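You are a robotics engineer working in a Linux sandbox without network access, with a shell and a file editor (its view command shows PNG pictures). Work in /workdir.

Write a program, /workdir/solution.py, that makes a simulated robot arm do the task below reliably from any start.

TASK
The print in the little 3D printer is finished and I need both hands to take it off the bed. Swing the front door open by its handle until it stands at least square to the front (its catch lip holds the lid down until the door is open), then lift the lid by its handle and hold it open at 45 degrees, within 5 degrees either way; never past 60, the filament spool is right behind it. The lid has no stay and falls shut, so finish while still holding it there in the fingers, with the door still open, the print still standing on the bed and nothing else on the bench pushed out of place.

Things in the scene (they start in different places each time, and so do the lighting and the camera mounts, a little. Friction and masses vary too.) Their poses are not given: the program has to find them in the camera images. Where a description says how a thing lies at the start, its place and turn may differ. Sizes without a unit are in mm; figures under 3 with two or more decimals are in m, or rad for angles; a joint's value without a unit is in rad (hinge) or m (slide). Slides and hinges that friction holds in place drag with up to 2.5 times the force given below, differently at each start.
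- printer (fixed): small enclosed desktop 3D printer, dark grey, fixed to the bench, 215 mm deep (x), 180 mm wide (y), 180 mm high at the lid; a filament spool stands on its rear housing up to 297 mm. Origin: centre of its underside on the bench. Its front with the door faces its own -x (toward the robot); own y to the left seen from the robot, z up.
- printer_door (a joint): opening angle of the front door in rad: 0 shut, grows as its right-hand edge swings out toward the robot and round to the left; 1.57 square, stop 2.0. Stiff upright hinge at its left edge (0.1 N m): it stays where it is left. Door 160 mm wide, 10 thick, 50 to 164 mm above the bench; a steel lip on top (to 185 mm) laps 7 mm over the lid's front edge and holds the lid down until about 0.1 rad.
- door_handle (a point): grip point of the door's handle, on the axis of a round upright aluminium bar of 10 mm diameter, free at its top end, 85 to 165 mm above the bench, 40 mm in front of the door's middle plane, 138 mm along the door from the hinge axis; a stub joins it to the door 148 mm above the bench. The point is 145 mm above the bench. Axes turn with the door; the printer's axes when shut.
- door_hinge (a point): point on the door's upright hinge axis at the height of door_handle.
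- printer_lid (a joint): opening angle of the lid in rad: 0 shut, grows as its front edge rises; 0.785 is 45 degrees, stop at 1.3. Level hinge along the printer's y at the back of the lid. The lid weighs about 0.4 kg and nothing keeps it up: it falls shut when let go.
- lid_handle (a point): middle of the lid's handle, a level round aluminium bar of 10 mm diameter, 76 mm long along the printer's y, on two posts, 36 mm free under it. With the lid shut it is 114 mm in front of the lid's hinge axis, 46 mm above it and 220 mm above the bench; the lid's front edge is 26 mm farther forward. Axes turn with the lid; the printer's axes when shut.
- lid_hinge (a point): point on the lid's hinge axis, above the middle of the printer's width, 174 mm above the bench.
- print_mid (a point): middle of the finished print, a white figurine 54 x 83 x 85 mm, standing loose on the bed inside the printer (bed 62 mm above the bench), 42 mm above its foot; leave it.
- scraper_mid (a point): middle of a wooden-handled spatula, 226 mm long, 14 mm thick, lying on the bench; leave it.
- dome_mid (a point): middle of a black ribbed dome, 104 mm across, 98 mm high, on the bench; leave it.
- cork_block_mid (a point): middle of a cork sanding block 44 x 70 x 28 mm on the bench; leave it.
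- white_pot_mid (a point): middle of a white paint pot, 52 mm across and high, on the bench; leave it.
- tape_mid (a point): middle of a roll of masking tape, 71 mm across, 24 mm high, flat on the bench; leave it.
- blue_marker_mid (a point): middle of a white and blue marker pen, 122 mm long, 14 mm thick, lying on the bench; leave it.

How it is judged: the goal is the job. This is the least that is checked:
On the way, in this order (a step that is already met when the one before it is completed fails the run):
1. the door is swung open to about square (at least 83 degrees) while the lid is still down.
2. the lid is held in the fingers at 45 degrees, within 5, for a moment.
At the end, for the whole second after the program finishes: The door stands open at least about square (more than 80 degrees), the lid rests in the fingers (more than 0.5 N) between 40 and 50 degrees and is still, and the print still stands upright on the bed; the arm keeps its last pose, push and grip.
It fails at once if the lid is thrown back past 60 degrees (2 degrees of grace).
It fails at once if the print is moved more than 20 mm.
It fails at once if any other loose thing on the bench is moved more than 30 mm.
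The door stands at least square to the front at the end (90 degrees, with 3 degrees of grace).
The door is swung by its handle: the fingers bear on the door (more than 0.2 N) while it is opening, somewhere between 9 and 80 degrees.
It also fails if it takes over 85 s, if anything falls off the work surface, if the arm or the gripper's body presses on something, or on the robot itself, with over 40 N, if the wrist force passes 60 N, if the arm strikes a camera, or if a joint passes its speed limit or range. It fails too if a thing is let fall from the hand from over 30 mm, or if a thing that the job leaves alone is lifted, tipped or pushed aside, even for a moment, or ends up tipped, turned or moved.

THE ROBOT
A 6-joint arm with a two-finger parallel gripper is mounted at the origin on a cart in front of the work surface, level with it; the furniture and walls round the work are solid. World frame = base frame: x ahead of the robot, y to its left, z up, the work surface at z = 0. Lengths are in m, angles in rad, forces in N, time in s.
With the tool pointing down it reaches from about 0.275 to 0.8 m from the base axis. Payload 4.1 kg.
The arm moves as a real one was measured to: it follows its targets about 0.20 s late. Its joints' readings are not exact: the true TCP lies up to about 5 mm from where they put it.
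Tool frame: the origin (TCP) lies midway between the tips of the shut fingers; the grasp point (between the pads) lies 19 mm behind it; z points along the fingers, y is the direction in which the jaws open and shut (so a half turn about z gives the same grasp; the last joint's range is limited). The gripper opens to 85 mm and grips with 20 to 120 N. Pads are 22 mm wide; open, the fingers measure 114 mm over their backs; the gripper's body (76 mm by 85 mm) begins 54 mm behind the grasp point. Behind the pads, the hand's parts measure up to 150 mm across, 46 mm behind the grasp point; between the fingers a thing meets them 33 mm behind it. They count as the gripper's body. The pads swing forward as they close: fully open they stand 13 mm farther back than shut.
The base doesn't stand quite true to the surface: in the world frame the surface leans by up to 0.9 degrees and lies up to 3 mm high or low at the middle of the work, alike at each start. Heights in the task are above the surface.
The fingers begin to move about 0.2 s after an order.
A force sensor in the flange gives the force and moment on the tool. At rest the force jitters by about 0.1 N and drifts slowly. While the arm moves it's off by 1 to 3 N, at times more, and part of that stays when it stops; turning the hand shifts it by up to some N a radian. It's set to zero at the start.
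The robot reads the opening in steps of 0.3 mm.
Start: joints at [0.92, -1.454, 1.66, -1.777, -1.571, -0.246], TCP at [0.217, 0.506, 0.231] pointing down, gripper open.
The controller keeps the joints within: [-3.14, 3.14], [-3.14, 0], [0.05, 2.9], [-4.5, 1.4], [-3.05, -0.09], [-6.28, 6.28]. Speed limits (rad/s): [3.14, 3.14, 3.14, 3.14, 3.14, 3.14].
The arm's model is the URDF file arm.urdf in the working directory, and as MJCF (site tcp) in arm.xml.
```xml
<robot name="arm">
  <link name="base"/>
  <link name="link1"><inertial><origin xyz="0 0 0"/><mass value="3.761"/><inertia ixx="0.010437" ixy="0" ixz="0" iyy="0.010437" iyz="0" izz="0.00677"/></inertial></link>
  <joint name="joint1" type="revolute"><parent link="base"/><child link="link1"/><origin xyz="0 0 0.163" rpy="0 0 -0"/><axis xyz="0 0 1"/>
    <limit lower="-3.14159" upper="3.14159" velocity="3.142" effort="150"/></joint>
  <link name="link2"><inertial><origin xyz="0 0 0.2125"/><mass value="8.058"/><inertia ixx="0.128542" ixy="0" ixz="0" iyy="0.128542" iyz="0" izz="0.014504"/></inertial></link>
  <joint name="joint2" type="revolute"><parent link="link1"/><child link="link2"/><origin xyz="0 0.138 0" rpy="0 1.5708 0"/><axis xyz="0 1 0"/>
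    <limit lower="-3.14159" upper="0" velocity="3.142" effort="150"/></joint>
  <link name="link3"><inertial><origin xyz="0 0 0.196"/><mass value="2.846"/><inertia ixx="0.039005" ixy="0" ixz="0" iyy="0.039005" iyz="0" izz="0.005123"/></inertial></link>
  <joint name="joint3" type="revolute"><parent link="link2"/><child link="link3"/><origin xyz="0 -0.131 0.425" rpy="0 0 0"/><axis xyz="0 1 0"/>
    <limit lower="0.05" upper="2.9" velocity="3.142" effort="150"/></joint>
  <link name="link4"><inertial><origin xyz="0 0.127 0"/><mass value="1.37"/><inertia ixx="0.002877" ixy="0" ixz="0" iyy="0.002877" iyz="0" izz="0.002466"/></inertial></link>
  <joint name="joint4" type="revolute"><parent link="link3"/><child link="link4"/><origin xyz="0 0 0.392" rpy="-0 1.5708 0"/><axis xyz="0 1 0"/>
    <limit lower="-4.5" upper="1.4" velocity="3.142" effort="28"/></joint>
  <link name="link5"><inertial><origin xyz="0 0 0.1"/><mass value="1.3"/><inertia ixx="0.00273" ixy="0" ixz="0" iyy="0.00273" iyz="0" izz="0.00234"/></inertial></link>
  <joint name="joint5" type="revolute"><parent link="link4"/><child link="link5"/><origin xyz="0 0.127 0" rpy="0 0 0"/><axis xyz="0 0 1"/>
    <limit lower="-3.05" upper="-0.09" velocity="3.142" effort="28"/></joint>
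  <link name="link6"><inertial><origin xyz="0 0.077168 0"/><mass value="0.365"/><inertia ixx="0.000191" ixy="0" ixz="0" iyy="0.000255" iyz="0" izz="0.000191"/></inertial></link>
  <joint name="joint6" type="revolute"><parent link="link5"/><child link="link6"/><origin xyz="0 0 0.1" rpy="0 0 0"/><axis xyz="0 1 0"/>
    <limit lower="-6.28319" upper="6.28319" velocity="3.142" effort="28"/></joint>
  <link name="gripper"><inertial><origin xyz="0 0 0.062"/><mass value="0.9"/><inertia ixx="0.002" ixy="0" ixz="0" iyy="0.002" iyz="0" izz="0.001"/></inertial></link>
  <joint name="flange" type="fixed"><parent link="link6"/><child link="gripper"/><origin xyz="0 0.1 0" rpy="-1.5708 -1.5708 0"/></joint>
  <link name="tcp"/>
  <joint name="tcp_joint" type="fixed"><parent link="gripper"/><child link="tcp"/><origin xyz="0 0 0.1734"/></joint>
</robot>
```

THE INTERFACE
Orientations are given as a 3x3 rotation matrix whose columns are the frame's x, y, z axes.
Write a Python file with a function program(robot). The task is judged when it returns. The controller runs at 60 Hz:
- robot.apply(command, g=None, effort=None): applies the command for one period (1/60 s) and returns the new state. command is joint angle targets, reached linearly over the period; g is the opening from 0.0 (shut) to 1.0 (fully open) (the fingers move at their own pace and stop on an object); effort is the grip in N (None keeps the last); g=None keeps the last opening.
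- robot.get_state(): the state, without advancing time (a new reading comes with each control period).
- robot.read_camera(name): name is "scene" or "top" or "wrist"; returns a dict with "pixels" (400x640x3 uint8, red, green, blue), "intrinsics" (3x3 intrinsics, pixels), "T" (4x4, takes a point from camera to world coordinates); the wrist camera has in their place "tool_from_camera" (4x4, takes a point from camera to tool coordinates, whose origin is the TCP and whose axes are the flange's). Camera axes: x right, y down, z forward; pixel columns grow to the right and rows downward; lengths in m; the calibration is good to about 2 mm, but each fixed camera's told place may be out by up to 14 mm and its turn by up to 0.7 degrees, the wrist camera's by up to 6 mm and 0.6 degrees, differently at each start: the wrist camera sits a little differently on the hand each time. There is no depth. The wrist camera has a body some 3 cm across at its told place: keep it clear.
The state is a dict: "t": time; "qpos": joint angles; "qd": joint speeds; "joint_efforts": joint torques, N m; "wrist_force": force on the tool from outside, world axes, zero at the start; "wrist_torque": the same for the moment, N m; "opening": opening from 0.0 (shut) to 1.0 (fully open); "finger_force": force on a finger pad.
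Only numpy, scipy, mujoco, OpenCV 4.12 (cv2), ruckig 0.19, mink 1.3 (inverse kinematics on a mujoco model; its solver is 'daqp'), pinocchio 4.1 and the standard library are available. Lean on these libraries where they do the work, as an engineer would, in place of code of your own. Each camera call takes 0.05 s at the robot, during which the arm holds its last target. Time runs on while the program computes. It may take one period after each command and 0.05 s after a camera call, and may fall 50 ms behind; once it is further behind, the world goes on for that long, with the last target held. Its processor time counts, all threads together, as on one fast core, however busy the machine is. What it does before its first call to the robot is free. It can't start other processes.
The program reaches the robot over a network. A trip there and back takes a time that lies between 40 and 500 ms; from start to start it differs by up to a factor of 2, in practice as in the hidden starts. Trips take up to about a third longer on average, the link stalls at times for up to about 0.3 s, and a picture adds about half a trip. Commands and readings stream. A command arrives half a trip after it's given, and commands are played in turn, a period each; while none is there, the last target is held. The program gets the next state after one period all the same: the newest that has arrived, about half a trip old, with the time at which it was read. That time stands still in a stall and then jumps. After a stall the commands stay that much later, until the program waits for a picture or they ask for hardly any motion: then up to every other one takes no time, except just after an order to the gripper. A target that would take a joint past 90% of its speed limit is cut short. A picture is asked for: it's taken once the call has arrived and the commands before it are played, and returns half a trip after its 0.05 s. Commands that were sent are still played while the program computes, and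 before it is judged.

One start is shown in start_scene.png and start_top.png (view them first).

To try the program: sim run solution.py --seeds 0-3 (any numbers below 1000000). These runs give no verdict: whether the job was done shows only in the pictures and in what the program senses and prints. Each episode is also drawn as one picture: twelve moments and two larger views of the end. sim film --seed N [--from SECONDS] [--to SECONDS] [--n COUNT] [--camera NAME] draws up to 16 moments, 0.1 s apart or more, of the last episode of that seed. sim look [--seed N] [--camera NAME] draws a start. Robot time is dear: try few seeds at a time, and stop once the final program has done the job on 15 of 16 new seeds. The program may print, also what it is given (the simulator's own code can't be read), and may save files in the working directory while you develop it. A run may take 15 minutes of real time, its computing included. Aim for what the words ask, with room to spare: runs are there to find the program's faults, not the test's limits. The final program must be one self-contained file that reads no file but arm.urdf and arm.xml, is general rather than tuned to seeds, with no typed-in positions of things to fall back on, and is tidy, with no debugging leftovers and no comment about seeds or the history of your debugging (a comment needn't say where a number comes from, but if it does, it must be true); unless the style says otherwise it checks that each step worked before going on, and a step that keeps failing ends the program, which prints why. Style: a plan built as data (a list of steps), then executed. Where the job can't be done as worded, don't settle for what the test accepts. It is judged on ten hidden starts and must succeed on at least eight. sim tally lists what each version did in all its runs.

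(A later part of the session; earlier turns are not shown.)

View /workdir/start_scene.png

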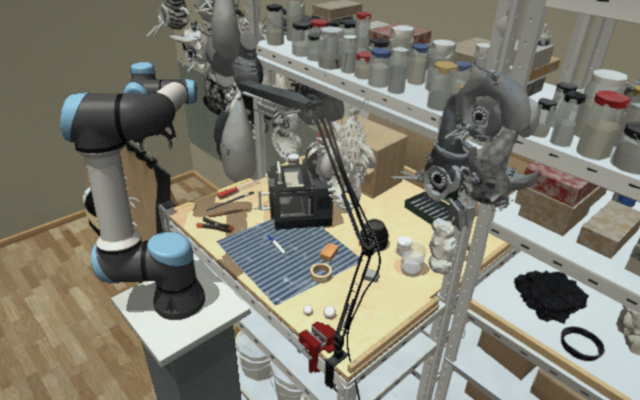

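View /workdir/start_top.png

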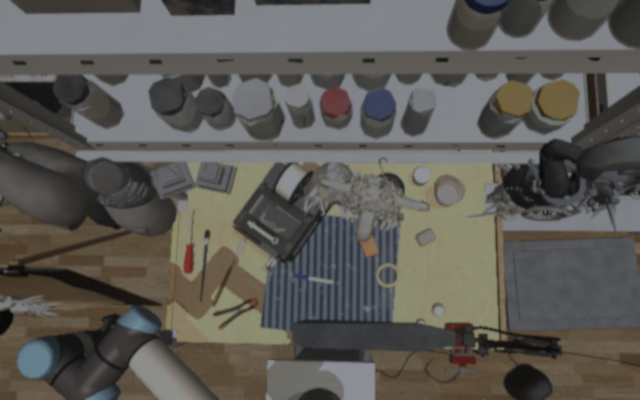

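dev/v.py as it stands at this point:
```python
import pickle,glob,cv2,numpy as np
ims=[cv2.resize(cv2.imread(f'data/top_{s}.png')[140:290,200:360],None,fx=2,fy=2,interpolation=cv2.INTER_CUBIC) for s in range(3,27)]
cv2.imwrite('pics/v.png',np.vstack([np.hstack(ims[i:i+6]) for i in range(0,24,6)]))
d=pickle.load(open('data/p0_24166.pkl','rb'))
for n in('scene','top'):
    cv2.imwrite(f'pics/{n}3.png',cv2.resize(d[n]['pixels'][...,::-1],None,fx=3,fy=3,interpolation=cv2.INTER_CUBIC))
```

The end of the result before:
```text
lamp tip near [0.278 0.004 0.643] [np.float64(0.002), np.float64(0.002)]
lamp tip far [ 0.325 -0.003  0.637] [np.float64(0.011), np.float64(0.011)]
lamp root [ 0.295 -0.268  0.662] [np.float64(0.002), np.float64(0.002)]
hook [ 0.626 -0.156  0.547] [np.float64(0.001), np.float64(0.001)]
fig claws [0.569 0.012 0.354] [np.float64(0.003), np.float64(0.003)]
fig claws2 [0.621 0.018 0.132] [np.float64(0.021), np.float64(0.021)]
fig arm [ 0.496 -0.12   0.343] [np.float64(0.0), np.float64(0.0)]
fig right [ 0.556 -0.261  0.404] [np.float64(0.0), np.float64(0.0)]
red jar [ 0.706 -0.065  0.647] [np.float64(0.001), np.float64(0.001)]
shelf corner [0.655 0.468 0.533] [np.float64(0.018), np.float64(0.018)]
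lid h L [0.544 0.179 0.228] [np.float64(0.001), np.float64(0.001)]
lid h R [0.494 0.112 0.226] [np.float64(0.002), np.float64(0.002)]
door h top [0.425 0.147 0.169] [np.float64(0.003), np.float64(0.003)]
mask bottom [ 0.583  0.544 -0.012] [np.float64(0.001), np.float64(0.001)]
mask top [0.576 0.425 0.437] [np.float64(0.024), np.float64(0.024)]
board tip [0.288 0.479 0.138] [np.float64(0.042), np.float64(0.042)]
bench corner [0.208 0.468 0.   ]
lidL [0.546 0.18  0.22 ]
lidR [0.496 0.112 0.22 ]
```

```bash
cd /workdir; cat > dev/coarse.py <<'E'
import cv2, numpy as np, pickle, glob, time
def project(K,T,p):
    c=(p-T[:3,3])@T[:3,:3]
    return c[...,:2]/c[...,2:]*np.diag(K)[:2]+K[:2,2]
def find(shot):
    cell=0.003
    xs,ys=np.arange(0.2,0.9,cell),np.arange(-0.55,0.55,cell)
    X,Y=np.meshgrid(xs,ys,indexing='ij')
    uv=project(shot['intrinsics'],shot['T'],np.stack([X,Y,np.full_like(X,.22)],-1)).astype(np.float32)
    val=np.log(shot['pixels'].max(2).astype(np.float32)+10)
    plan=cv2.remap(val,uv,None,cv2.INTER_LINEAR,borderMode=cv2.BORDER_REPLICATE)
    n=42
    a,b=np.meshgrid(*[np.arange(-n,n+1)*cell]*2,indexing='ij')
    yaws=np.radians(np.arange(-60,61,3));S=[]
    for yaw in yaws:
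        x=a*np.cos(yaw)+b*np.sin(yaw);y=-a*np.sin(yaw)+b*np.cos(yaw)
        bar=(abs(x)<.005)&(abs(y)<.044)
        near=(x>-.026)&(x<.016)&(abs(y)<.075)
        body=(x>-.036)&(abs(y)<.088)
        wide=(x>-.06)&(x<.05)&(abs(y)<.11)&~((x>-.01)&(abs(y)<.066))
        s=0
        for t,m in((bar,near),(~body,wide)):
            r=cv2.matchTemplate(plan,cv2.GaussianBlur(t.astype(np.float32),(0,0),.9),cv2.TM_CCOEFF_NORMED,mask=m.astype(np.float32))
            s=s+np.nan_to_num(r,posinf=0,neginf=0)/2
        S.append(s)
    S=np.array(S);k,i,j=np.unravel_index(S.argmax(),S.shape)
    M=S.max(0);best=M[i,j];M[max(i-12,0):i+12,max(j-12,0):j+12]=0
    return xs[i+n],ys[j+n],np.degrees(yaws[k]),best,M.max()
if __name__=='__main__':
    cv2.setNumThreads(1)
    np.set_printoptions(precision=3,suppress=True)
    for f in sorted(glob.glob('data/p0*')):
        d=pickle.load(open(f,'rb'));t=time.process_time();print(f,np.array(find(d['top'])),time.process_time()-t)
    d=pickle.load(open('data/p0_24166.pkl','rb'))
    for s in range(3,27):
        c=dict(d['top']);c['pixels']=cv2.imread(f'data/top_{s}.png')[...,::-1];print(s,np.array(find(c)))
E
python dev/coarse.py
```

```text
data/p0_17935.pkl [  0.533   0.065 -30.      0.787   0.601] 0.724623456
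data/p0_24166.pkl [  0.515   0.14  -39.      0.74    0.599] 0.6697536690000001
data/p0_79364.pkl [  0.56    0.125 -33.      0.664   0.452] 0.6879861269999998
3 [  0.524   0.074 -33.      0.721   0.422]
4 [  0.491   0.215 -30.      0.721   0.596]
5 [  0.503   0.179 -21.      0.748   0.515]
6 [  0.548   0.11  -30.      0.715   0.419]
7 [  0.545   0.11  -21.      0.743   0.403]
8 [  0.527   0.113 -24.      0.713   0.508]
9 [  0.533   0.119 -18.      0.652   0.389]
10 [  0.512   0.149 -33.      0.807   0.504]
11 [  0.467   0.206 -33.      0.753   0.611]
12 [  0.578   0.08  -39.      0.723   0.591]
13 [  0.509   0.179 -18.      0.735   0.489]
14 [  0.545   0.107 -21.      0.743   0.502]
15 [  0.515   0.149 -33.      0.743   0.458]
16 [  0.53    0.098 -18.      0.762   0.411]
17 [  0.605   0.062 -33.      0.614   0.414]
18 [  0.56    0.152 -30.      0.725   0.39 ]
19 [  0.542   0.083 -30.      0.758   0.517]
20 [  0.551   0.134 -30.      0.843   0.526]
21 [  0.521   0.122 -30.      0.777   0.602]
22 [  0.527   0.065 -27.      0.763   0.586]
23 [  0.551   0.209 -39.      0.768   0.507]
24 [  0.533   0.095 -27.      0.739   0.393]
25 [  0.572   0.131 -24.      0.726   0.474]
26 [  0.545   0.125 -21.      0.731   0.534]
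```

```bash
cd /workdir; cat > dev/clear.py <<'E'
import mujoco, numpy as np, re
from scipy.spatial.transform import Rotation as Rot
x=open('/workdir/arm.xml').read()
Q='quat="1 1 0 0"'
G={'joint2':f'<geom name="a_up0" type="capsule" pos="0 -0.04 0" {Q} size=".06 .06"/><geom name="a_up" type="capsule" size=".05 .2" pos="0 0 .2"/>',
'joint3':f'<geom name="a_elb" type="capsule" pos="0 0.08 0" {Q} size=".06 .07"/><geom name="a_fore" type="capsule" size=".04 .19" pos="0 0 .2"/>',
'joint4':f'<geom name="a_w1" type="capsule" pos="0 0.05 0" {Q} size=".042 .075"/>',
'joint5':f'<geom name="a_w2" type="capsule" size=".042 .06" pos="0 0 .04"/><geom name="a_w2b" type="capsule" pos="0 .02 .1" {Q} size=".042 .045"/>'}
for j,g in G.items(): x=re.sub(f'(<joint name="{j}"[^>]*>)',lambda m:m.group(1)+g,x)
x=x.replace('<site name="tcp"','<geom name="a_body" type="cylinder" size=".043 .06" pos="0 0 .04"/><geom name="a_knuck" type="box" size=".018 .068 .02" pos="0 0 .1"/><geom name="a_cam" type="sphere" size=".025" pos=".081 .005 .031"/><site name="tcp"')
def box(n,lo,hi):
    lo,hi=np.array(lo),np.array(hi);f=lambda v:' '.join(map(str,v))
    return f'<geom name="o_{n}" type="box" pos="{f((lo+hi)/2)}" size="{f((hi-lo)/2)}"/>'
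O=box('lamp',(.27,-.3,.615),(.33,.01,.67))+box('shelf',(.625,-.6,.5),(1,.48,.58))+box('fig',(.55,-.27,.2),(.68,.025,.42))+box('figtop',(.54,-.22,.4),(.66,-.04,.54))+box('figarm',(.48,-.145,.3),(.56,-.09,.4))+box('mask',(.5,.39,0),(.7,.7,.8))+box('bench',(.2,-.6,-.05),(1,.48,0.02))+box('board',(.3,.5,-.2),(.42,1,.15))
O+='<body name="pr" mocap="true">'+box('printer',(-.03,-.09,0),(.19,.09,.182))+box('spool',(.115,-.03,.18),(.21,.06,.297))+box('lidh',(-.005,-.045,.18),(.005,.045,.225))+'</body>'
O+='<body name="door" mocap="true">'+box('door',(-.005,-.16,.05),(.012,0,.185))+'</body>'
x=x.replace('<worldbody>','<worldbody>'+O)
m=mujoco.MjModel.from_xml_string(x);d=mujoco.MjData(m)
A=[i for i in range(m.ngeom) if m.geom(i).name[0]=='a'];B=[i for i in range(m.ngeom) if m.geom(i).name[0]=='o']
gid=lambda n:m.geom('a_'+n).id
pairs=[(a,b) for a in A for b in B if m.geom(a).name!='a_up0']+[(gid(a),gid(b)) for a in('cam','body','knuck') for b in('fore','up','up0')]+[(gid('cam'),gid('w1'))]+[(gid(a),gid(b)) for a in('w1','w2','w2b') for b in('up','up0')]
def setp(px,py,yaw,door):
    R=Rot.from_euler('z',yaw);d.mocap_pos[0]=[px,py,0];d.mocap_quat[0]=R.as_quat(scalar_first=True)
    d.mocap_pos[1]=d.mocap_pos[0]+R.apply([-.033,.08,0]);d.mocap_quat[1]=Rot.from_euler('z',yaw-door).as_quat(scalar_first=True)
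def clearance(q):
    d.qpos[:]=q;mujoco.mj_kinematics(m,d)
    return min((round(mujoco.mj_geomDistance(m,d,a,b,.2,None),3),m.geom(a).name,m.geom(b).name) for a,b in pairs if not(m.geom(b).name in('o_lidh','o_door') and m.geom(a).name in('a_knuck','a_body')))
Q0=np.array([0.92, -1.454, 1.66, -1.777, -1.571, -0.246])
def ik(p,R,q=Q0):
    q=q.copy()
    for _ in range(200):
        d.qpos[:]=q;mujoco.mj_kinematics(m,d);mujoco.mj_comPos(m,d)
        e=np.r_[p-d.site_xpos[0],Rot.from_matrix(R@d.site_xmat[0].reshape(3,3).T).as_rotvec()]
        if abs(e).max()<1e-5:break
        J=np.zeros((6,6));mujoco.mj_jacSite(m,d,J[:3],J[3:],0)
        s=J.T@np.linalg.solve(J@J.T+1e-5*np.eye(6),e);q+=s*min(1,.15/abs(s).max())
    return q
if __name__=='__main__':
    np.set_printoptions(precision=2,suppress=True)
    rz=lambda a:Rot.from_euler('z',a,degrees=True).as_matrix();ry=lambda a:Rot.from_euler('y',a,degrees=True).as_matrix()
    down=np.diag([1.,-1,-1])
    for px,py,yaw in[(.46,.21,-40),(.46,.21,-12),(.47,.05,-40),(.47,.05,-12),(.61,.05,-40),(.61,.05,-12),(.6,.21,-40),(.6,.21,-12),(.53,.12,-27)]:
        print('==',px,py,yaw);P=np.array([px,py,0]);R=rz(yaw)
        def show(n,p,Rt,door):
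            setp(px,py,np.radians(yaw),np.radians(door));q=ik(P+R@p,R@Rt);print(f'  {n:14s}',q,clearance(q))
        for lean in(0,20):
          for a in(0,97):
            show(f'door{a} l{lean}',np.array([-.033,.08,.13])+rz(-a)@[-.04,-.138,0],rz(-a)@ry(-lean)@rz(180)@down,a)
        for t in(15,22):
          for a in(0,45):
            Rt=ry(-(90-t-a))@rz(90)@down
            show(f'lid{a} t{t}',np.array([.114,0,.174])+ry(a)@[-.114,0,.046]+Rt[:,2]*.015,Rt,97)
        show('viewA',np.array([-.13,-.03,.25]),ry(-45)@rz(90)@down,0)
        show('viewB',np.array([-.13,-.03,.23]),ry(-35)@rz(180)@down,0)
E
python dev/clear.py
```

```text
== 0.46 0.21 -40
  door0 l0       [ 0.2  -1.68  2.16 -2.05 -1.57 -2.24] (0.0, 'a_knuck', 'o_bench')
  door97 l0      [ 0.56 -1.27  1.71 -2.01 -1.57 -0.19] (-0.009, 'a_cam', 'o_mask')
  door0 l20      [ 0.41 -1.68  2.26 -2.31 -1.88 -2.06] (0.042, 'a_body', 'o_printer')
  door97 l20     [ 0.58 -1.06  1.36 -1.52 -1.63 -0.16] (-0.041, 'a_cam', 'o_mask')
  lid0 t15       [ 0.65 -1.19  2.22 -3.29 -2.8  -0.73] (0.0, 'a_knuck', 'o_spool')
  lid45 t15      [ 0.27 -1.59  1.87 -2.17 -1.99 -0.68] (0.054, 'a_knuck', 'o_spool')
  lid0 t22       [ 0.62 -1.31  2.22 -3.03 -2.69 -0.6 ] (0.025, 'a_knuck', 'o_printer')
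  lid45 t22      [ 0.22 -1.58  1.81 -2.05 -1.89 -0.7 ] (0.0, 'a_knuck', 'o_spool')
  viewA          [ 0.81 -1.67  2.06 -2.03 -2.35 -0.09] (0.053, 'a_body', 'a_fore')
  viewB          [ 0.72 -1.7   2.07 -2.05 -2.17 -1.76] (0.064, 'a_body', 'a_fore')
== 0.46 0.21 -12
  door0 l0       [ 0.09 -1.71  2.19 -2.05 -1.57 -2.84] (0.021, 'a_body', 'o_printer')
  door97 l0      [ 0.59 -1.49  1.98 -2.06 -1.57 -0.65] (0.073, 'a_knuck', 'o_printer')
  door0 l20      [ 0.18 -1.82  2.42 -2.49 -1.7  -2.77] (0.042, 'a_body', 'o_printer')
  door97 l20     [ 0.69 -1.29  1.7  -1.68 -1.75 -0.53] (0.061, 'a_cam', 'o_board')
  lid0 t15       [ 0.48 -1.22  2.44 -4.04 -2.23 -1.36] (0.0, 'a_knuck', 'o_printer')
  lid45 t15      [ 0.21 -1.63  1.95 -2.37 -1.78 -1.2 ] (0.054, 'a_knuck', 'o_spool')
  lid0 t22       [ 0.46 -1.35  2.45 -3.77 -2.18 -1.29] (0.025, 'a_knuck', 'o_printer')
  lid45 t22      [ 0.19 -1.6   1.86 -2.2  -1.72 -1.2 ] (0.048, 'a_knuck', 'o_spool')
  viewA          [ 0.57 -2.04  2.45 -2.6  -2.09 -0.96] (0.069, 'a_body', 'a_fore')
  viewB          [ 0.48 -2.04  2.39 -2.42 -1.94 -2.55] (0.077, 'a_cam', 'a_w1')
== 0.47 0.05 -40
  door0 l0       [-0.22 -1.8   2.26 -2.03 -1.57 -2.66] (0.021, 'a_body', 'o_printer')
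  door97 l0      [ 0.27 -1.48  1.96 -2.06 -1.57 -0.48] (0.053, 'a_cam', 'o_mask')
  door0 l20      [-0.07 -1.89  2.45 -2.42 -1.77 -2.54] (0.042, 'a_body', 'o_printer')
  door97 l20     [ 0.35 -1.28  1.67 -1.64 -1.7  -0.38] (0.018, 'a_w2b', 'o_mask')
  lid0 t15       [ 0.25 -1.23  2.44 -3.92 -2.48 -1.22] (0.019, 'a_knuck', 'o_printer')
  lid45 t15      [-0.1  -1.7   2.   -2.32 -1.85 -1.04] (-0.012, 'a_knuck', 'o_fig')
  lid0 t22       [ 0.23 -1.37  2.45 -3.63 -2.41 -1.11] (0.025, 'a_knuck', 'o_printer')
  lid45 t22      [-0.14 -1.68  1.92 -2.16 -1.78 -1.05] (-0.019, 'a_knuck', 'o_fig')
  viewA          [ 0.41 -1.99  2.38 -2.38 -2.26 -0.61] (0.059, 'a_body', 'a_fore')
  viewB          [ 0.3  -2.01  2.35 -2.27 -2.07 -2.24] (0.07, 'a_body', 'a_fore')
== 0.47 0.05 -12
  door0 l0       [-0.33 -1.78  2.24 -2.03 -1.57 -3.26] (0.021, 'a_body', 'o_printer')
  door97 l0      [ 0.23 -1.74  2.21 -2.04 -1.57 -1.01] (0.073, 'a_knuck', 'o_printer')
  door0 l20      [-0.37 -1.97  2.51 -2.45 -1.51 -3.3 ] (0.042, 'a_body', 'o_printer')
  door97 l20     [ 0.41 -1.54  2.01 -1.8  -1.83 -0.8 ] (0.078, 'a_knuck', 'o_printer')
  lid0 t15       [-0.15 -1.32  2.69 -4.25 -1.63 -1.55] (0.019, 'a_knuck', 'o_printer')
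  lid45 t15      [-0.18 -1.73  2.05 -2.41 -1.59 -1.54] (-0.015, 'a_knuck', 'o_fig')
  lid0 t22       [-0.15 -1.5   2.68 -3.94 -1.63 -1.55] (0.025, 'a_knuck', 'o_printer')
  lid45 t22      [-0.18 -1.7   1.95 -2.23 -1.58 -1.54] (-0.016, 'a_knuck', 'o_fig')
  viewA          [-0.36 -2.56  2.62 -2.41 -1.47 -1.68] (0.084, 'a_w2', 'a_up')
  viewB          [-0.32 -2.44  2.54 -2.29 -1.51 -3.23] (0.065, 'a_cam', 'a_w1')
== 0.61 0.05 -40
  door0 l0       [-0.16 -1.44  1.92 -2.05 -1.57 -2.6 ] (0.0, 'a_body', 'o_fig')
  door97 l0      [ 0.21 -1.2   1.61 -1.98 -1.57 -0.54] (0.037, 'a_w1', 'o_fig')
  door0 l20      [-0.05 -1.51  2.13 -2.47 -1.78 -2.52] (0.028, 'a_body', 'o_fig')
  door97 l20     [ 0.28 -1.    1.26 -1.52 -1.73 -0.44] (0.018, 'a_w2b', 'o_mask')
  lid0 t15       [ 0.18 -1.05  2.09 -3.78 -2.4  -1.27] (0.019, 'a_knuck', 'o_printer')
  lid45 t15      [-0.08 -1.37  1.65 -2.3  -1.87 -1.02] (-0.044, 'a_knuck', 'o_fig')
  lid0 t22       [ 0.16 -1.15  2.1  -3.54 -2.35 -1.16] (0.018, 'a_knuck', 'o_fig')
  lid45 t22      [-0.11 -1.34  1.56 -2.13 -1.79 -1.02] (-0.044, 'a_body', 'o_fig')
  viewA          [ 0.27 -1.65  2.17 -2.6  -2.19 -0.77] (0.062, 'a_body', 'a_fore')
  viewB          [ 0.2  -1.66  2.12 -2.44 -2.04 -2.34] (0.072, 'a_body', 'a_fore')
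== 0.61 0.05 -12
  door0 l0       [-0.24 -1.43  1.9  -2.05 -1.57 -3.17] (-0.02, 'a_body', 'o_fig')
  door97 l0      [ 0.17 -1.43  1.91 -2.05 -1.57 -1.07] (0.072, 'a_cam', 'o_mask')
  door0 l20      [-0.25 -1.55  2.2  -2.56 -1.56 -3.18] (0.007, 'a_body', 'o_fig')
  door97 l20     [ 0.32 -1.28  1.7  -1.78 -1.85 -0.89] (0.031, 'a_cam', 'o_mask')
  lid0 t15       [-0.09 -1.15  2.31 -4.04 -1.69 -1.54] (-0.003, 'a_body', 'o_fig')
  lid45 t15      [-0.13 -1.39  1.7  -2.4  -1.61 -1.5 ] (-0.025, 'a_body', 'o_fig')
  lid0 t22       [-0.09 -1.25  2.31 -3.81 -1.68 -1.53] (-0.006, 'a_body', 'o_fig')
  lid45 t22      [-0.13 -1.36  1.6  -2.21 -1.6  -1.5 ] (-0.027, 'a_body', 'o_fig')
  viewA          [-0.17 -1.92  2.42 -2.86 -1.6  -1.54] (0.066, 'a_knuck', 'o_fig')
  viewB          [-0.17 -1.88  2.33 -2.63 -1.59 -3.11] (0.066, 'a_cam', 'a_w1')
== 0.6 0.21 -40
  door0 l0       [ 0.15 -1.37  1.84 -2.04 -1.57 -2.29] (0.0, 'a_knuck', 'o_mask')
  door97 l0      [ 0.45 -1.03  1.36 -1.9  -1.57 -0.3 ] (-0.101, 'a_cam', 'o_mask')
  door0 l20      [ 0.3  -1.41  1.99 -2.35 -1.86 -2.18] (0.042, 'a_body', 'o_printer')
  door97 l20     [ 0.49 -0.79  0.9  -1.35 -1.66 -0.25] (-0.121, 'a_w2b', 'o_mask')
  lid0 t15       [ 0.49 -0.98  1.89 -3.43 -2.68 -1.  ] (0.015, 'a_cam', 'o_mask')
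  lid45 t15      [ 0.2  -1.29  1.54 -2.16 -1.97 -0.74] (0.021, 'a_w2b', 'o_shelf')
  lid0 t22       [ 0.47 -1.08  1.91 -3.17 -2.6  -0.84] (0.0, 'a_knuck', 'o_bench')
  lid45 t22      [ 0.17 -1.28  1.46 -2.02 -1.87 -0.75] (-0.0, 'a_w2b', 'o_shelf')
  viewA          [ 0.61 -1.46  1.9  -2.27 -2.32 -0.37] (0.016, 'a_cam', 'o_mask')
  viewB          [ 0.54 -1.47  1.88 -2.2  -2.14 -1.97] (0.036, 'a_knuck', 'o_mask')
== 0.6 0.21 -12
  door0 l0       [ 0.07 -1.39  1.86 -2.04 -1.57 -2.87] (0.021, 'a_body', 'o_printer')
  door97 l0      [ 0.46 -1.26  1.69 -2.   -1.57 -0.78] (-0.023, 'a_cam', 'o_mask')
  door0 l20      [ 0.12 -1.49  2.12 -2.54 -1.68 -2.83] (0.042, 'a_body', 'o_printer')
  door97 l20     [ 0.56 -1.08  1.4  -1.62 -1.79 -0.65] (-0.042, 'a_w2b', 'o_mask')
  lid0 t15       [ 0.33 -1.07  2.14 -3.91 -2.09 -1.42] (0.019, 'a_knuck', 'o_printer')
  lid45 t15      [ 0.16 -1.33  1.61 -2.35 -1.75 -1.25] (0.0, 'a_knuck', 'o_shelf')
  lid0 t22       [ 0.31 -1.16  2.15 -3.69 -2.05 -1.36] (0.025, 'a_knuck', 'o_printer')
  lid45 t22      [ 0.14 -1.3   1.51 -2.17 -1.71 -1.24] (0.0, 'a_knuck', 'o_mask')
  viewA          [ 0.36 -1.72  2.27 -2.82 -1.96 -1.15] (0.077, 'a_body', 'a_fore')
  viewB          [ 0.31 -1.72  2.2  -2.6  -1.86 -2.71] (0.073, 'a_cam', 'a_w1')
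== 0.53 0.12 -27
  door0 l0       [-0.07 -1.61  2.1  -2.06 -1.57 -2.75] (0.0, 'a_knuck', 'o_spool')
  door97 l0      [ 0.37 -1.38  1.85 -2.04 -1.57 -0.61] (-0.014, 'a_cam', 'o_mask')
  door0 l20      [ 0.03 -1.7   2.32 -2.5  -1.74 -2.67] (0.042, 'a_body', 'o_printer')
  door97 l20     [ 0.46 -1.19  1.55 -1.63 -1.74 -0.49] (-0.044, 'a_cam', 'o_mask')
  lid0 t15       [ 0.29 -1.16  2.32 -3.94 -2.3  -1.33] (0.019, 'a_knuck', 'o_printer')
  lid45 t15      [ 0.03 -1.53  1.85 -2.36 -1.81 -1.13] (0.031, 'a_knuck', 'o_fig')
  lid0 t22       [ 0.28 -1.27  2.33 -3.69 -2.25 -1.24] (0.025, 'a_knuck', 'o_printer')
  lid45 t22      [ 0.   -1.51  1.76 -2.18 -1.75 -1.13] (0.027, 'a_knuck', 'o_fig')
  viewA          [ 0.39 -1.88  2.35 -2.62 -2.14 -0.88] (0.066, 'a_body', 'a_fore')
  viewB          [ 0.31 -1.89  2.3  -2.45 -1.99 -2.46] (0.0, 'a_knuck', 'o_mask')
```

```bash
cd /workdir; cat > dev/base.py <<'E'
import cv2, mink, mujoco, numpy as np, ruckig, pickle
from scipy.spatial.transform import Rotation
DT=1/60
def frame(R=np.eye(3), p=(0,0,0)):
    T=np.eye(4);T[:3,:3]=R;T[:3,3]=p;return T
def shift(*p): return frame(p=p)
def turn(ax,deg): return frame(Rotation.from_euler(ax,deg,degrees=True).as_matrix())
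DOWN=turn('x',180)
class Arm:
    def __init__(s,robot):
        s.model=mujoco.MjModel.from_xml_path('arm.xml');s.cfg=mink.Configuration(s.model)
        s.task=mink.FrameTask('tcp','site',1.,.3)
        s.robot=robot;s.state=robot.get_state();s.q=s.state['qpos'].copy();s.target=s.fk(s.q)
    def fk(s,q):
        s.cfg.update(q);return s.cfg.get_transform_frame_to_world('tcp','site').as_matrix()
    def ik(s,T):
        s.cfg.update(s.q);s.task.set_target(mink.SE3.from_matrix(T))
        for _ in range(2): s.cfg.integrate_inplace(mink.solve_ik(s.cfg,[s.task],DT,'daqp',1e-6),DT)
        return s.cfg.q
    def send(s,T,g=None):
        s.q=s.ik(T);s.target=T;s.state=s.robot.apply(s.q,g)
        if np.linalg.norm(s.state['wrist_force'])>25: raise RuntimeError('force')
    def move(s,T,v=.2,w=1.):
        A=s.target;dp=T[:3,3]-A[:3,3];r=Rotation.from_matrix(T[:3,:3]@A[:3,:3].T).as_rotvec()
        n=int(max(np.linalg.norm(dp)/v,np.linalg.norm(r)/w,.3)*1.6*60)
        for t in np.linspace(0,1,n):
            u=t**3*(10-15*t+6*t*t);s.send(frame(Rotation.from_rotvec(r*u).as_matrix()@A[:3,:3],A[:3,3]+dp*u))
    def wait(s,t,g=None):
        for _ in range(int(t*60)): s.send(s.target,g)
E
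cat dev/base.py > dev/probe1.py; sed -n '2,/^if __name/p' dev/coarse.py | head -n -1 >> dev/probe1.py; cat >> dev/probe1.py <<'E'
def views(P):
    return [P@shift(-.14,-.0,.25)@turn('y',-45)@turn('z',90)@DOWN,
     shift(.42,.17,.30)@turn('y',-70)@turn('z',0)@DOWN,
     shift(.42,.22,.27)@turn('z',40)@turn('y',-65)@DOWN,
     shift(.43,.07,.25)@turn('z',25)@turn('y',-60)@DOWN,
     P@shift(-.13,-.02,.17)@turn('y',-45)@DOWN,
     P@shift(-.10,-.04,.23)@turn('y',-20)@turn('z',90)@DOWN,
     P@shift(-.09,-.058,.22)@turn('y',-25)@turn('z',180)@DOWN]
def program(robot):
    a=Arm(robot);top=robot.read_camera('top');sc=robot.read_camera('scene');x,y,yaw,*_=find(top);print(x,y,yaw)
    P=shift(x,y,0)@turn('z',yaw);out=dict(top=top,scene=sc,P=P,v=[])
    for T in views(P):
        a.move(T);a.wait(.6);c=robot.read_camera('wrist');s=robot.get_state();c['tool']=a.fk(s['qpos']);out['v'].append(c)
        print(s['t'],s['wrist_force'].round(2),(c['tool']-T)[:3,3].round(4))
        pickle.dump(out,open('/workdir/data/p1_%d.pkl'%(x*1000),'wb'))
E
cat > dev/t.py <<'E'
import sys;sys.path.insert(0,'dev')
from clear import *
import probe1 as p
np.set_printoptions(precision=2,suppress=True)
for x,y,yaw in[(.515,.14,-39),(.533,.065,-30),(.56,.125,-33)]:
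    setp(x,y,np.radians(yaw),0);q=Q0
    for T in p.views(p.shift(x,y,0)@p.turn('z',yaw)):
        q=ik(T[:3,3],T[:3,:3],q);print(q,clearance(q))
E
sed -i 's/<geom name="a_knuck" type="box" size=".018 .068 .02" pos="0 0 .1"\/>/<geom name="a_knuck" type="capsule" size=".02" fromto="0 -.05 .105 0 .05 .105"\/>/' dev/clear.py; python dev/t.py
```

```text
[ 0.62 -1.66  2.11 -2.27 -2.32 -0.37] (0.055, 'a_body', 'a_fore')
[ 0.2  -1.87  2.63 -3.54 -1.76  0.07] (0.088, 'a_w2', 'a_up')
[-0.34 -2.02  2.66 -3.04 -0.67 -0.62] (0.071, 'a_w2', 'a_up')
[-0.8  -2.29  2.67 -2.46 -0.61 -0.97] (0.067, 'a_w2', 'a_up')
[ 0.59 -1.58  2.28 -2.56 -2.31  1.15] (0.056, 'a_body', 'a_fore')
[ 0.26 -1.77  2.07 -2.07 -1.85 -0.66] (0.085, 'a_body', 'a_fore')
[ 0.26 -1.8   2.16 -2.19 -1.92 -2.25] (0.08, 'a_body', 'a_fore')
[ 0.35 -1.86  2.34 -2.62 -2.14 -0.87] (0.065, 'a_body', 'a_fore')
[ 0.2  -1.87  2.63 -3.54 -1.76  0.07] (0.088, 'a_w2', 'a_up')
[-0.34 -2.02  2.66 -3.04 -0.67 -0.62] (0.071, 'a_w2', 'a_up')
[-0.8  -2.29  2.67 -2.46 -0.61 -0.97] (0.067, 'a_w2', 'a_up')
[ 0.28 -1.73  2.52 -2.96 -2.1   0.63] (0.067, 'a_body', 'a_fore')
[-0.02 -1.88  2.17 -2.17 -1.74 -1.09] (0.092, 'a_knuck', 'o_fig')
[-0.05 -1.91  2.26 -2.31 -1.76 -2.71] (0.073, 'a_cam', 'a_w1')
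[ 0.5  -1.67  2.16 -2.51 -2.24 -0.65] (0.06, 'a_body', 'a_fore')
[ 0.2  -1.87  2.63 -3.54 -1.76  0.07] (0.088, 'a_w2', 'a_up')
[-0.34 -2.02  2.66 -3.04 -0.67 -0.62] (0.071, 'a_w2', 'a_up')
[-0.8  -2.29  2.67 -2.46 -0.61 -0.97] (0.067, 'a_w2', 'a_up')
[ 0.45 -1.57  2.33 -2.81 -2.22  0.87] (0.061, 'a_body', 'a_fore')
[ 0.16 -1.73  2.04 -2.15 -1.8  -0.86] (0.088, 'a_body', 'a_fore')
[ 0.15 -1.76  2.14 -2.29 -1.85 -2.47] (0.081, 'a_cam', 'a_w1')
```

```bash
cd /workdir; sim run dev/probe1.py --seeds 0-1; ls data/*.pkl; cat > dev/v.py <<'E'
import pickle,glob,cv2,numpy as np,sys
for k,f in enumerate(sorted(glob.glob('data/p1_*'))):
    d=pickle.load(open(f,'rb'));ims=[c['pixels'][...,::-1] for c in d['v']]
    while len(ims)<9: ims.append(ims[0]*0)
    cv2.imwrite(f'pics/v{k}.png',np.vstack([np.hstack(ims[i:i+3]) for i in(0,3,6)]))
E
python dev/v.py
```

View /workdir/pics/v0.png

View /workdir/pics/v1.png

```text
seed 0: ran (23.44 s, 0.76 s of it while the program computed)
  peaks (forces smoothed over 0.04 s; joint_speed as a share of its limit): {'wrist_N': 0.59, 'joint_speed': 0.75}
  printed:
    0.5150000000000003 0.14000000000000057 -39.0
    4.975 [ 1.57 -0.98 -1.73] [-0.  0. -0.]
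    8.0833 [ 2.39 -3.88  5.22] [ 0.  0. -0.]
    10.1417 [-0.34 -3.84  6.13] [ 0. -0.  0.]
    12.2833 [ 1.94 -3.1   4.7 ] [-0.  0. -0.]
    15.05 [ 3.22 -8.42  4.07] [-0. -0. -0.]
    18.5833 [ 2.   -0.81 -0.63] [ 0. -0. -0.]
    22.0417 [-6.16 -2.71 -3.03] [-0. -0. -0.]
seed 1: ran (23.75 s, 0.74 s of it while the program computed)
  peaks (forces smoothed over 0.04 s; joint_speed as a share of its limit): {'wrist_N': 0.53, 'joint_speed': 0.66}
  printed:
    0.5330000000000004 0.0650000000000005 -29.999999999999996
    5.575 [-3.13  1.84  2.28] [-0. -0. -0.]
    8.725 [-5.83  0.28 -3.74] [-0.  0. -0.]
    10.775 [-2.22 -1.73 -3.72] [-0.  0.  0.]
    12.9083 [-4.58 -0.5  -2.54] [-0.  0. -0.]
    15.4167 [-7.37  1.97 -2.21] [-0.  0. -0.]
    18.925 [-1.37  0.47  1.03] [ 0. -0.  0.]
    22.35 [0.13 6.71 0.99] [-0.  0. -0.]
seed 0 drawn, picture: /workdir/pics/film_5_0.png
seed 1 drawn, picture: /workdir/pics/film_5_1.png
2 run
data/p0_17935.pkl
data/p0_24166.pkl
data/p0_79364.pkl
data/p1_515.pkl
data/p1_533.pkl
```

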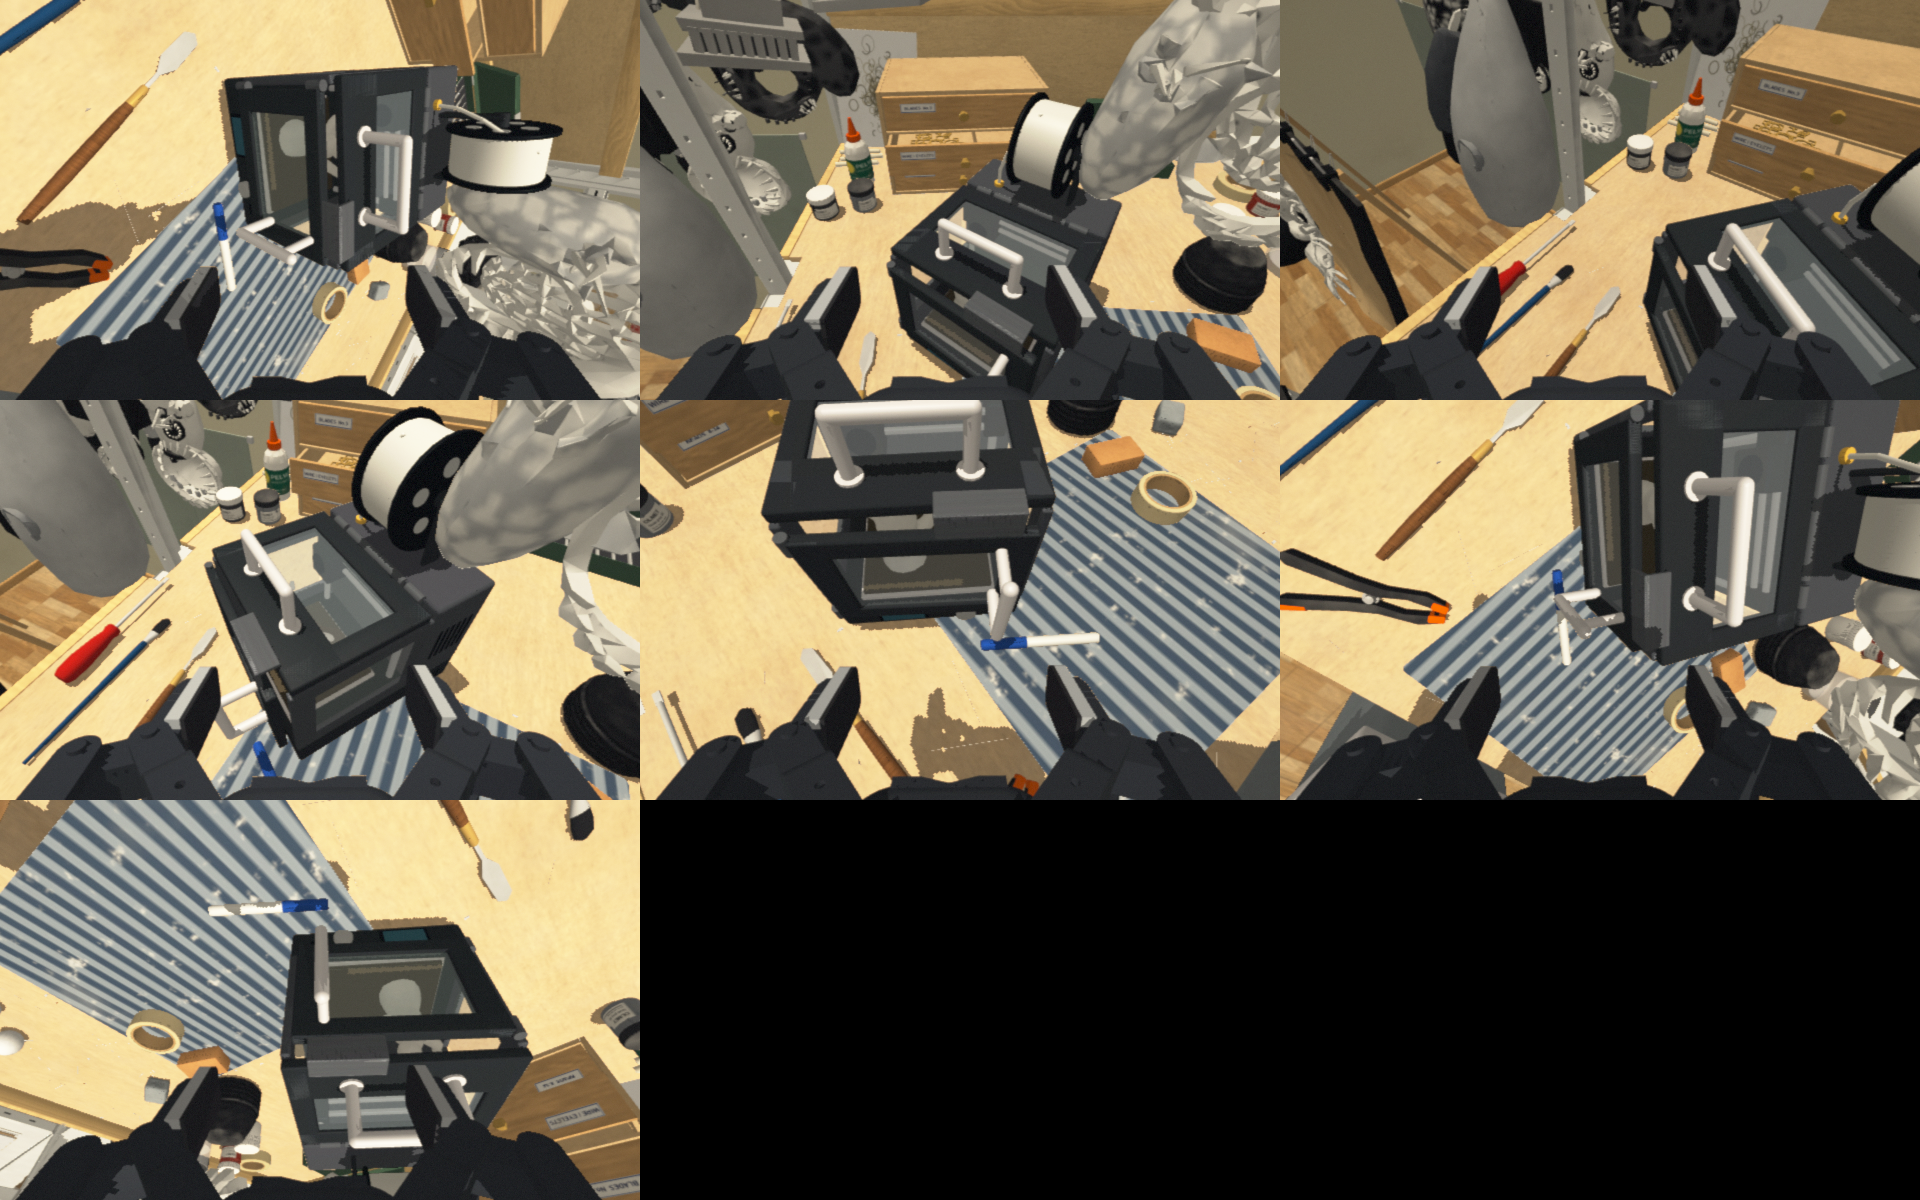

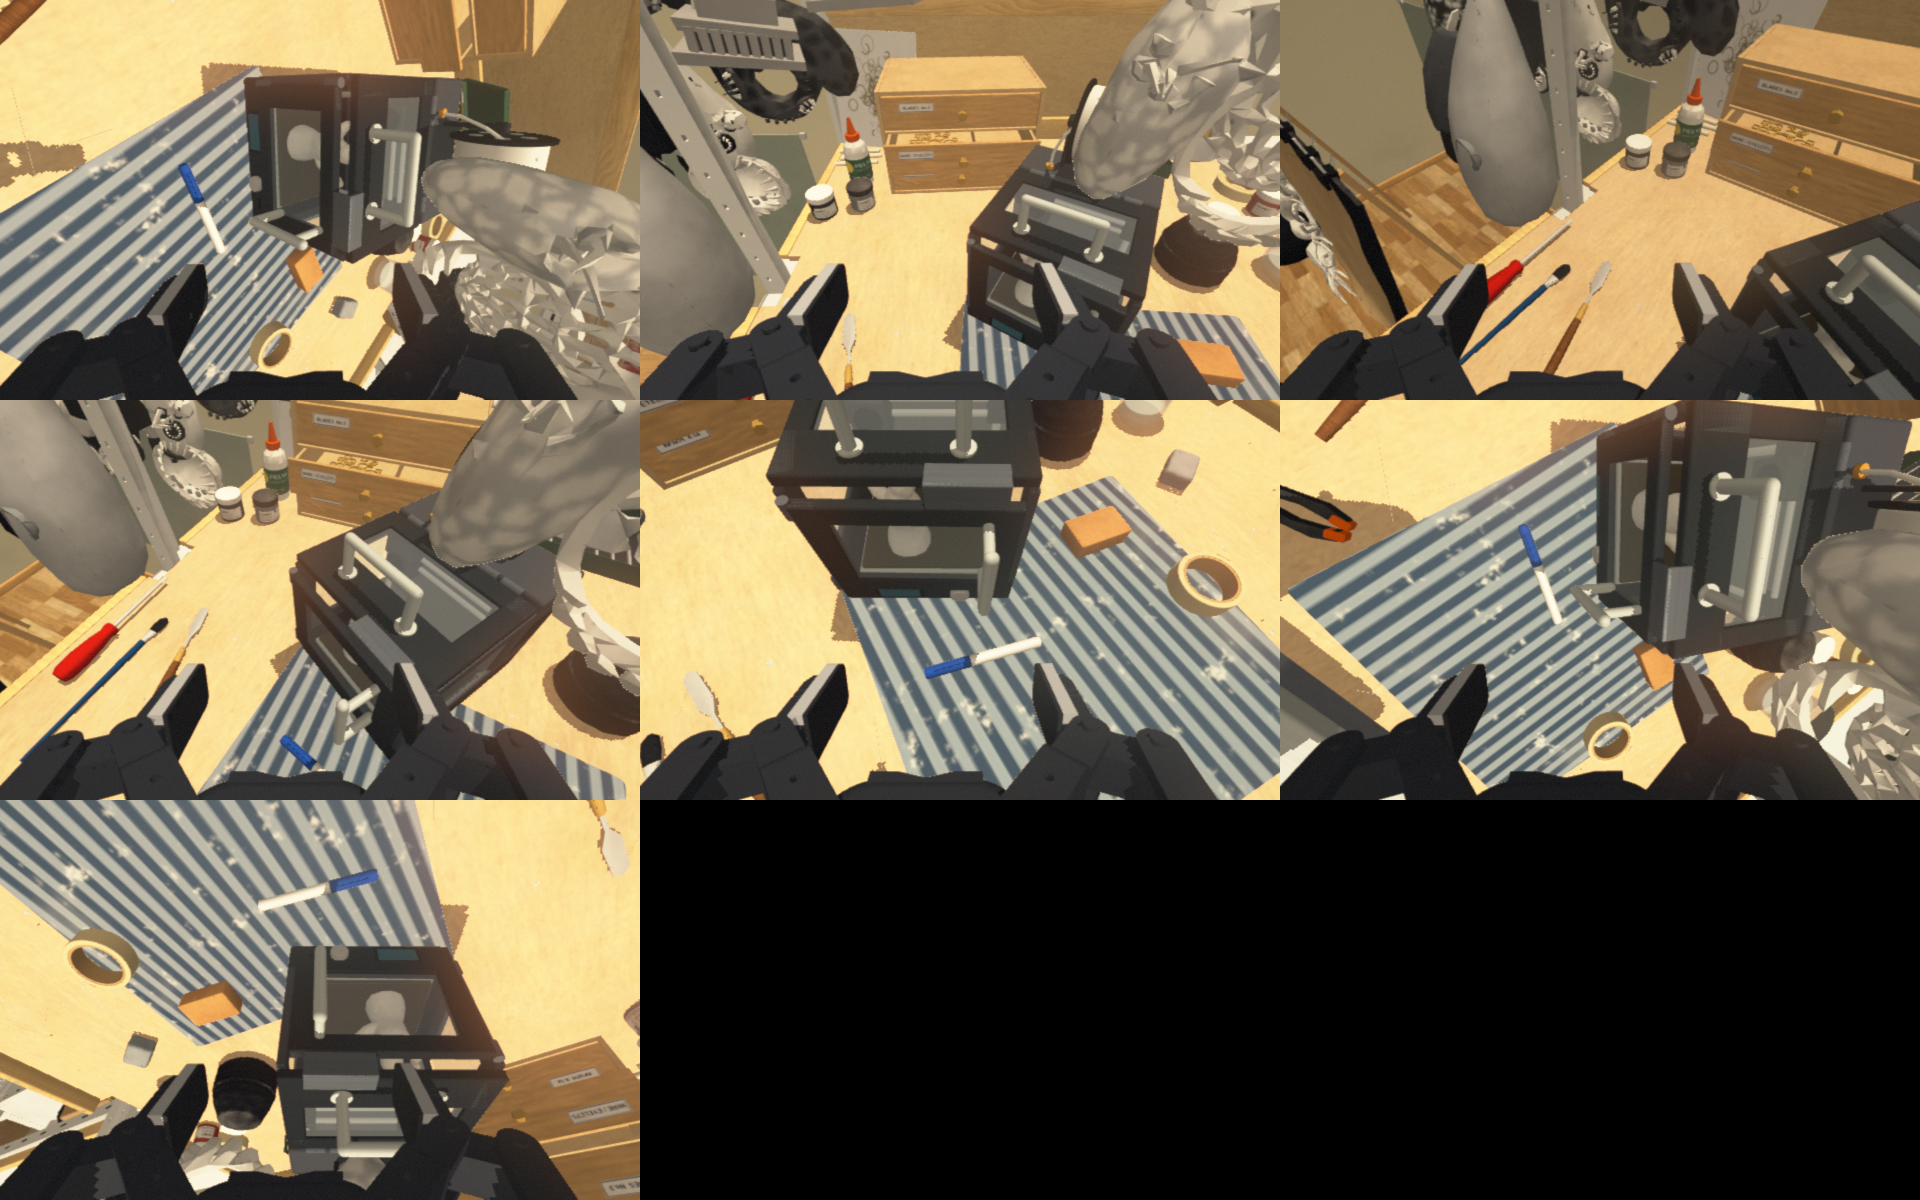

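```bash
cd /workdir; cat > dev/t.py <<'E'
import pickle,numpy as np,cv2,sys
sys.path.insert(0,'dev')
from coarse import project
np.set_printoptions(precision=3,suppress=True,linewidth=200)
F={'515':[[1.57,-.98,-1.73],[2.39,-3.88,5.22],[-.34,-3.84,6.13],[1.94,-3.1,4.7],[3.22,-8.42,4.07],[2,-.81,-.63],[-6.16,-2.71,-3.03]],
'533':[[-3.13,1.84,2.28],[-5.83,.28,-3.74],[-2.22,-1.73,-3.72],[-4.58,-.5,-2.54],[-7.37,1.97,-2.21],[-1.37,.47,1.03],[.13,6.71,.99]]}
import clear as C
C.clearance(C.Q0);R0=C.d.site_xmat[0].reshape(3,3).copy();print(R0)
for k in F:
    d=pickle.load(open(f'data/p1_{k}.pkl','rb'))
    A=np.vstack([np.hstack([R,np.eye(3)]) for R in [R0]+[c['tool'][:3,:3] for c in d['v']]]);f=np.r_[0,0,0,np.ravel(F[k])]
    s=np.linalg.lstsq(A,f)[0];print(s);print((A@s-f).reshape(-1,3))
d=pickle.load(open('data/p1_515.pkl','rb'))
cam=lambda i:(d['v'][i]['intrinsics'],d['v'][i]['tool']@d['v'][i]['tool_from_camera'])
top=(d['top']['intrinsics'],d['top']['T']);sc=(d['scene']['intrinsics'],d['scene']['T'])
def carve(lo,hi,sil):
    P=np.stack(np.meshgrid(*[np.arange(a,b,.006) for a,b in zip(lo,hi)],indexing='ij'),-1).reshape(-1,3)
    for (K,T),poly in sil:
        m=np.zeros((2400,2640),np.uint8);cv2.fillPoly(m,[np.int32(np.array(poly)+1000)],1)
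        uv=np.clip(project(K,T,P)+1000,0,[2639,2399]).astype(int);P=P[m[uv[:,1],uv[:,0]]>0]
    for z in np.arange(lo[2],hi[2],.03):
        s=P[(P[:,2]>=z)&(P[:,2]<z+.03)]
        if len(s):print(round(z,2),s.min(0)[:2],s.max(0)[:2])
    return P
print('limb')
a=carve((.45,-.2,.15),(.8,.15,.55),[(cam(1),[(442,170),(452,120),(475,50),(520,0),(700,-200),(900,-100),(640,60),(570,110),(510,178),(465,200),(447,192)]),
(cam(3),[(437,150),(450,90),(490,35),(535,0),(800,-300),(1000,-100),(640,70),(570,135),(500,165),(455,168)]),
(cam(0),[(448,200),(470,188),(560,192),(640,210),(1100,300),(1100,500),(640,295),(560,270),(480,240),(452,220)]),
(top,np.array([(932,600),(940,550),(975,495),(1020,475),(1065,490),(1100,520),(1200,520),(1200,640),(1000,640),(940,630)])/3)])
print('mask')
b=carve((.4,.3,0),(.8,.8,.5),[(cam(2),[(172,110),(180,50),(200,0),(215,-100),(240,-100),(235,20),(265,110),(280,180),(270,215),(240,227),(205,215),(180,170)]),
(cam(3),[(-20,60),(-60,-200),(20,-200),(65,0),(110,70),(142,140),(145,175),(110,197),(65,185),(20,140)]),
(sc,np.array([(665,450),(672,370),(700,280),(715,280),(750,400),(772,500),(760,545),(715,555),(675,520)])/3),
])
np.savez('data/obst.npz',limb=a,mask=b)
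def tri(name,obs):
    A=0;b=0;rs=[]
    for (K,T),uv in obs:
        r=T[:3,:3]@np.linalg.solve(K,[*uv,1]);r/=np.linalg.norm(r);o=T[:3,3];rs.append((o,r))
        P=np.eye(3)-np.outer(r,r);A=A+P;b=b+P@o
    p=np.linalg.solve(A,b);print(name,p,np.array([np.linalg.norm(np.cross(p-o,r)) for o,r in rs]))
tri('boot top',[(sc,(728/3,125/3)),(top,(325/3,525/3))])
tri('boot lace',[(sc,(735/3,215/3)),(top,(420/3,570/3))])
tri('grid thing',[(sc,(800/3,320/3)),(top,(530/3,545/3)),(cam(1),(100,45))])
tri('grid thing',[(sc,(800/3,320/3)),(top,(665/3,535/3)),(cam(1),(100,45))])
tri('board tip',[(sc,(520/3,620/3)),(top,(485/3,918/3)),(cam(2),(125,320))])
tri('board corner',[(sc,(515/3,548/3)),(top,(200/3,820/3)),(cam(2),(85,205))])
tri('claws',[(top,(945/3,610/3)),(cam(1),(510,70))])
E
python dev/t.py
```

```text
[[ 0.394  0.919  0.   ]
 [ 0.919 -0.394  0.   ]
 [ 0.     0.    -1.   ]]
[ 6.121 -1.266  0.473 -1.151 -5.95   0.041]
[[ 0.096  0.175 -0.431]
 [ 0.695  0.14   0.542]
 [-1.003 -0.804  0.411]
 [ 0.685  0.798 -0.741]
 [-0.481 -0.236  0.406]
 [ 0.049  0.52  -0.035]
 [-0.098  0.264 -0.206]
 [ 0.056 -0.858  0.056]]
[-2.224  3.785 -2.696 -2.559  3.822 -2.514]
[[ 0.044  0.287  0.182]
 [ 0.127 -0.329 -0.211]
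 [-0.022 -0.244  0.059]
 [-0.497  0.478  0.33 ]
 [ 0.498 -0.565 -0.552]
 [-0.094  0.313  0.03 ]
 [-0.018  0.109  0.284]
 [-0.037 -0.048 -0.121]]
limb
0.18 [ 0.588 -0.08 ] [0.678 0.016]
0.21 [ 0.564 -0.086] [0.69  0.028]
0.24 [ 0.558 -0.086] [0.69  0.028]
0.27 [ 0.558 -0.098] [0.684 0.028]
0.3 [ 0.552 -0.11 ] [0.678 0.022]
0.33 [ 0.552 -0.128] [0.672 0.016]
0.36 [ 0.558 -0.14 ] [ 0.672 -0.002]
0.39 [ 0.558 -0.104] [ 0.66  -0.014]
0.42 [ 0.618 -0.05 ] [ 0.654 -0.038]
mask
0.0 [0.526 0.45 ] [0.796 0.798]
0.03 [0.508 0.426] [0.796 0.798]
0.06 [0.484 0.402] [0.796 0.798]
0.09 [0.472 0.378] [0.796 0.798]
0.12 [0.46  0.354] [0.796 0.798]
0.15 [0.454 0.33 ] [0.796 0.798]
0.18 [0.442 0.312] [0.796 0.798]
0.21 [0.436 0.3  ] [0.796 0.798]
0.24 [0.436 0.3  ] [0.796 0.798]
0.27 [0.442 0.3  ] [0.796 0.798]
0.3 [0.448 0.3  ] [0.766 0.75 ]
0.33 [0.466 0.306] [0.718 0.678]
0.36 [0.514 0.366] [0.676 0.606]
0.39 [0.55  0.396] [0.628 0.528]
boot top [0.573 0.363 0.635] [0.002 0.002]
boot lace [0.563 0.353 0.532] [0.005 0.005]
grid thing [0.624 0.35  0.363] [0.017 0.009 0.015]
grid thing [0.594 0.284 0.38 ] [0.027 0.062 0.053]
board tip [ 0.304  0.528 -0.021] [0.058 0.015 0.043]
board corner [ 0.41   0.858 -0.076] [0.009 0.009 0.016]
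claws [0.569 0.016 0.344] [0.002 0.002]
```

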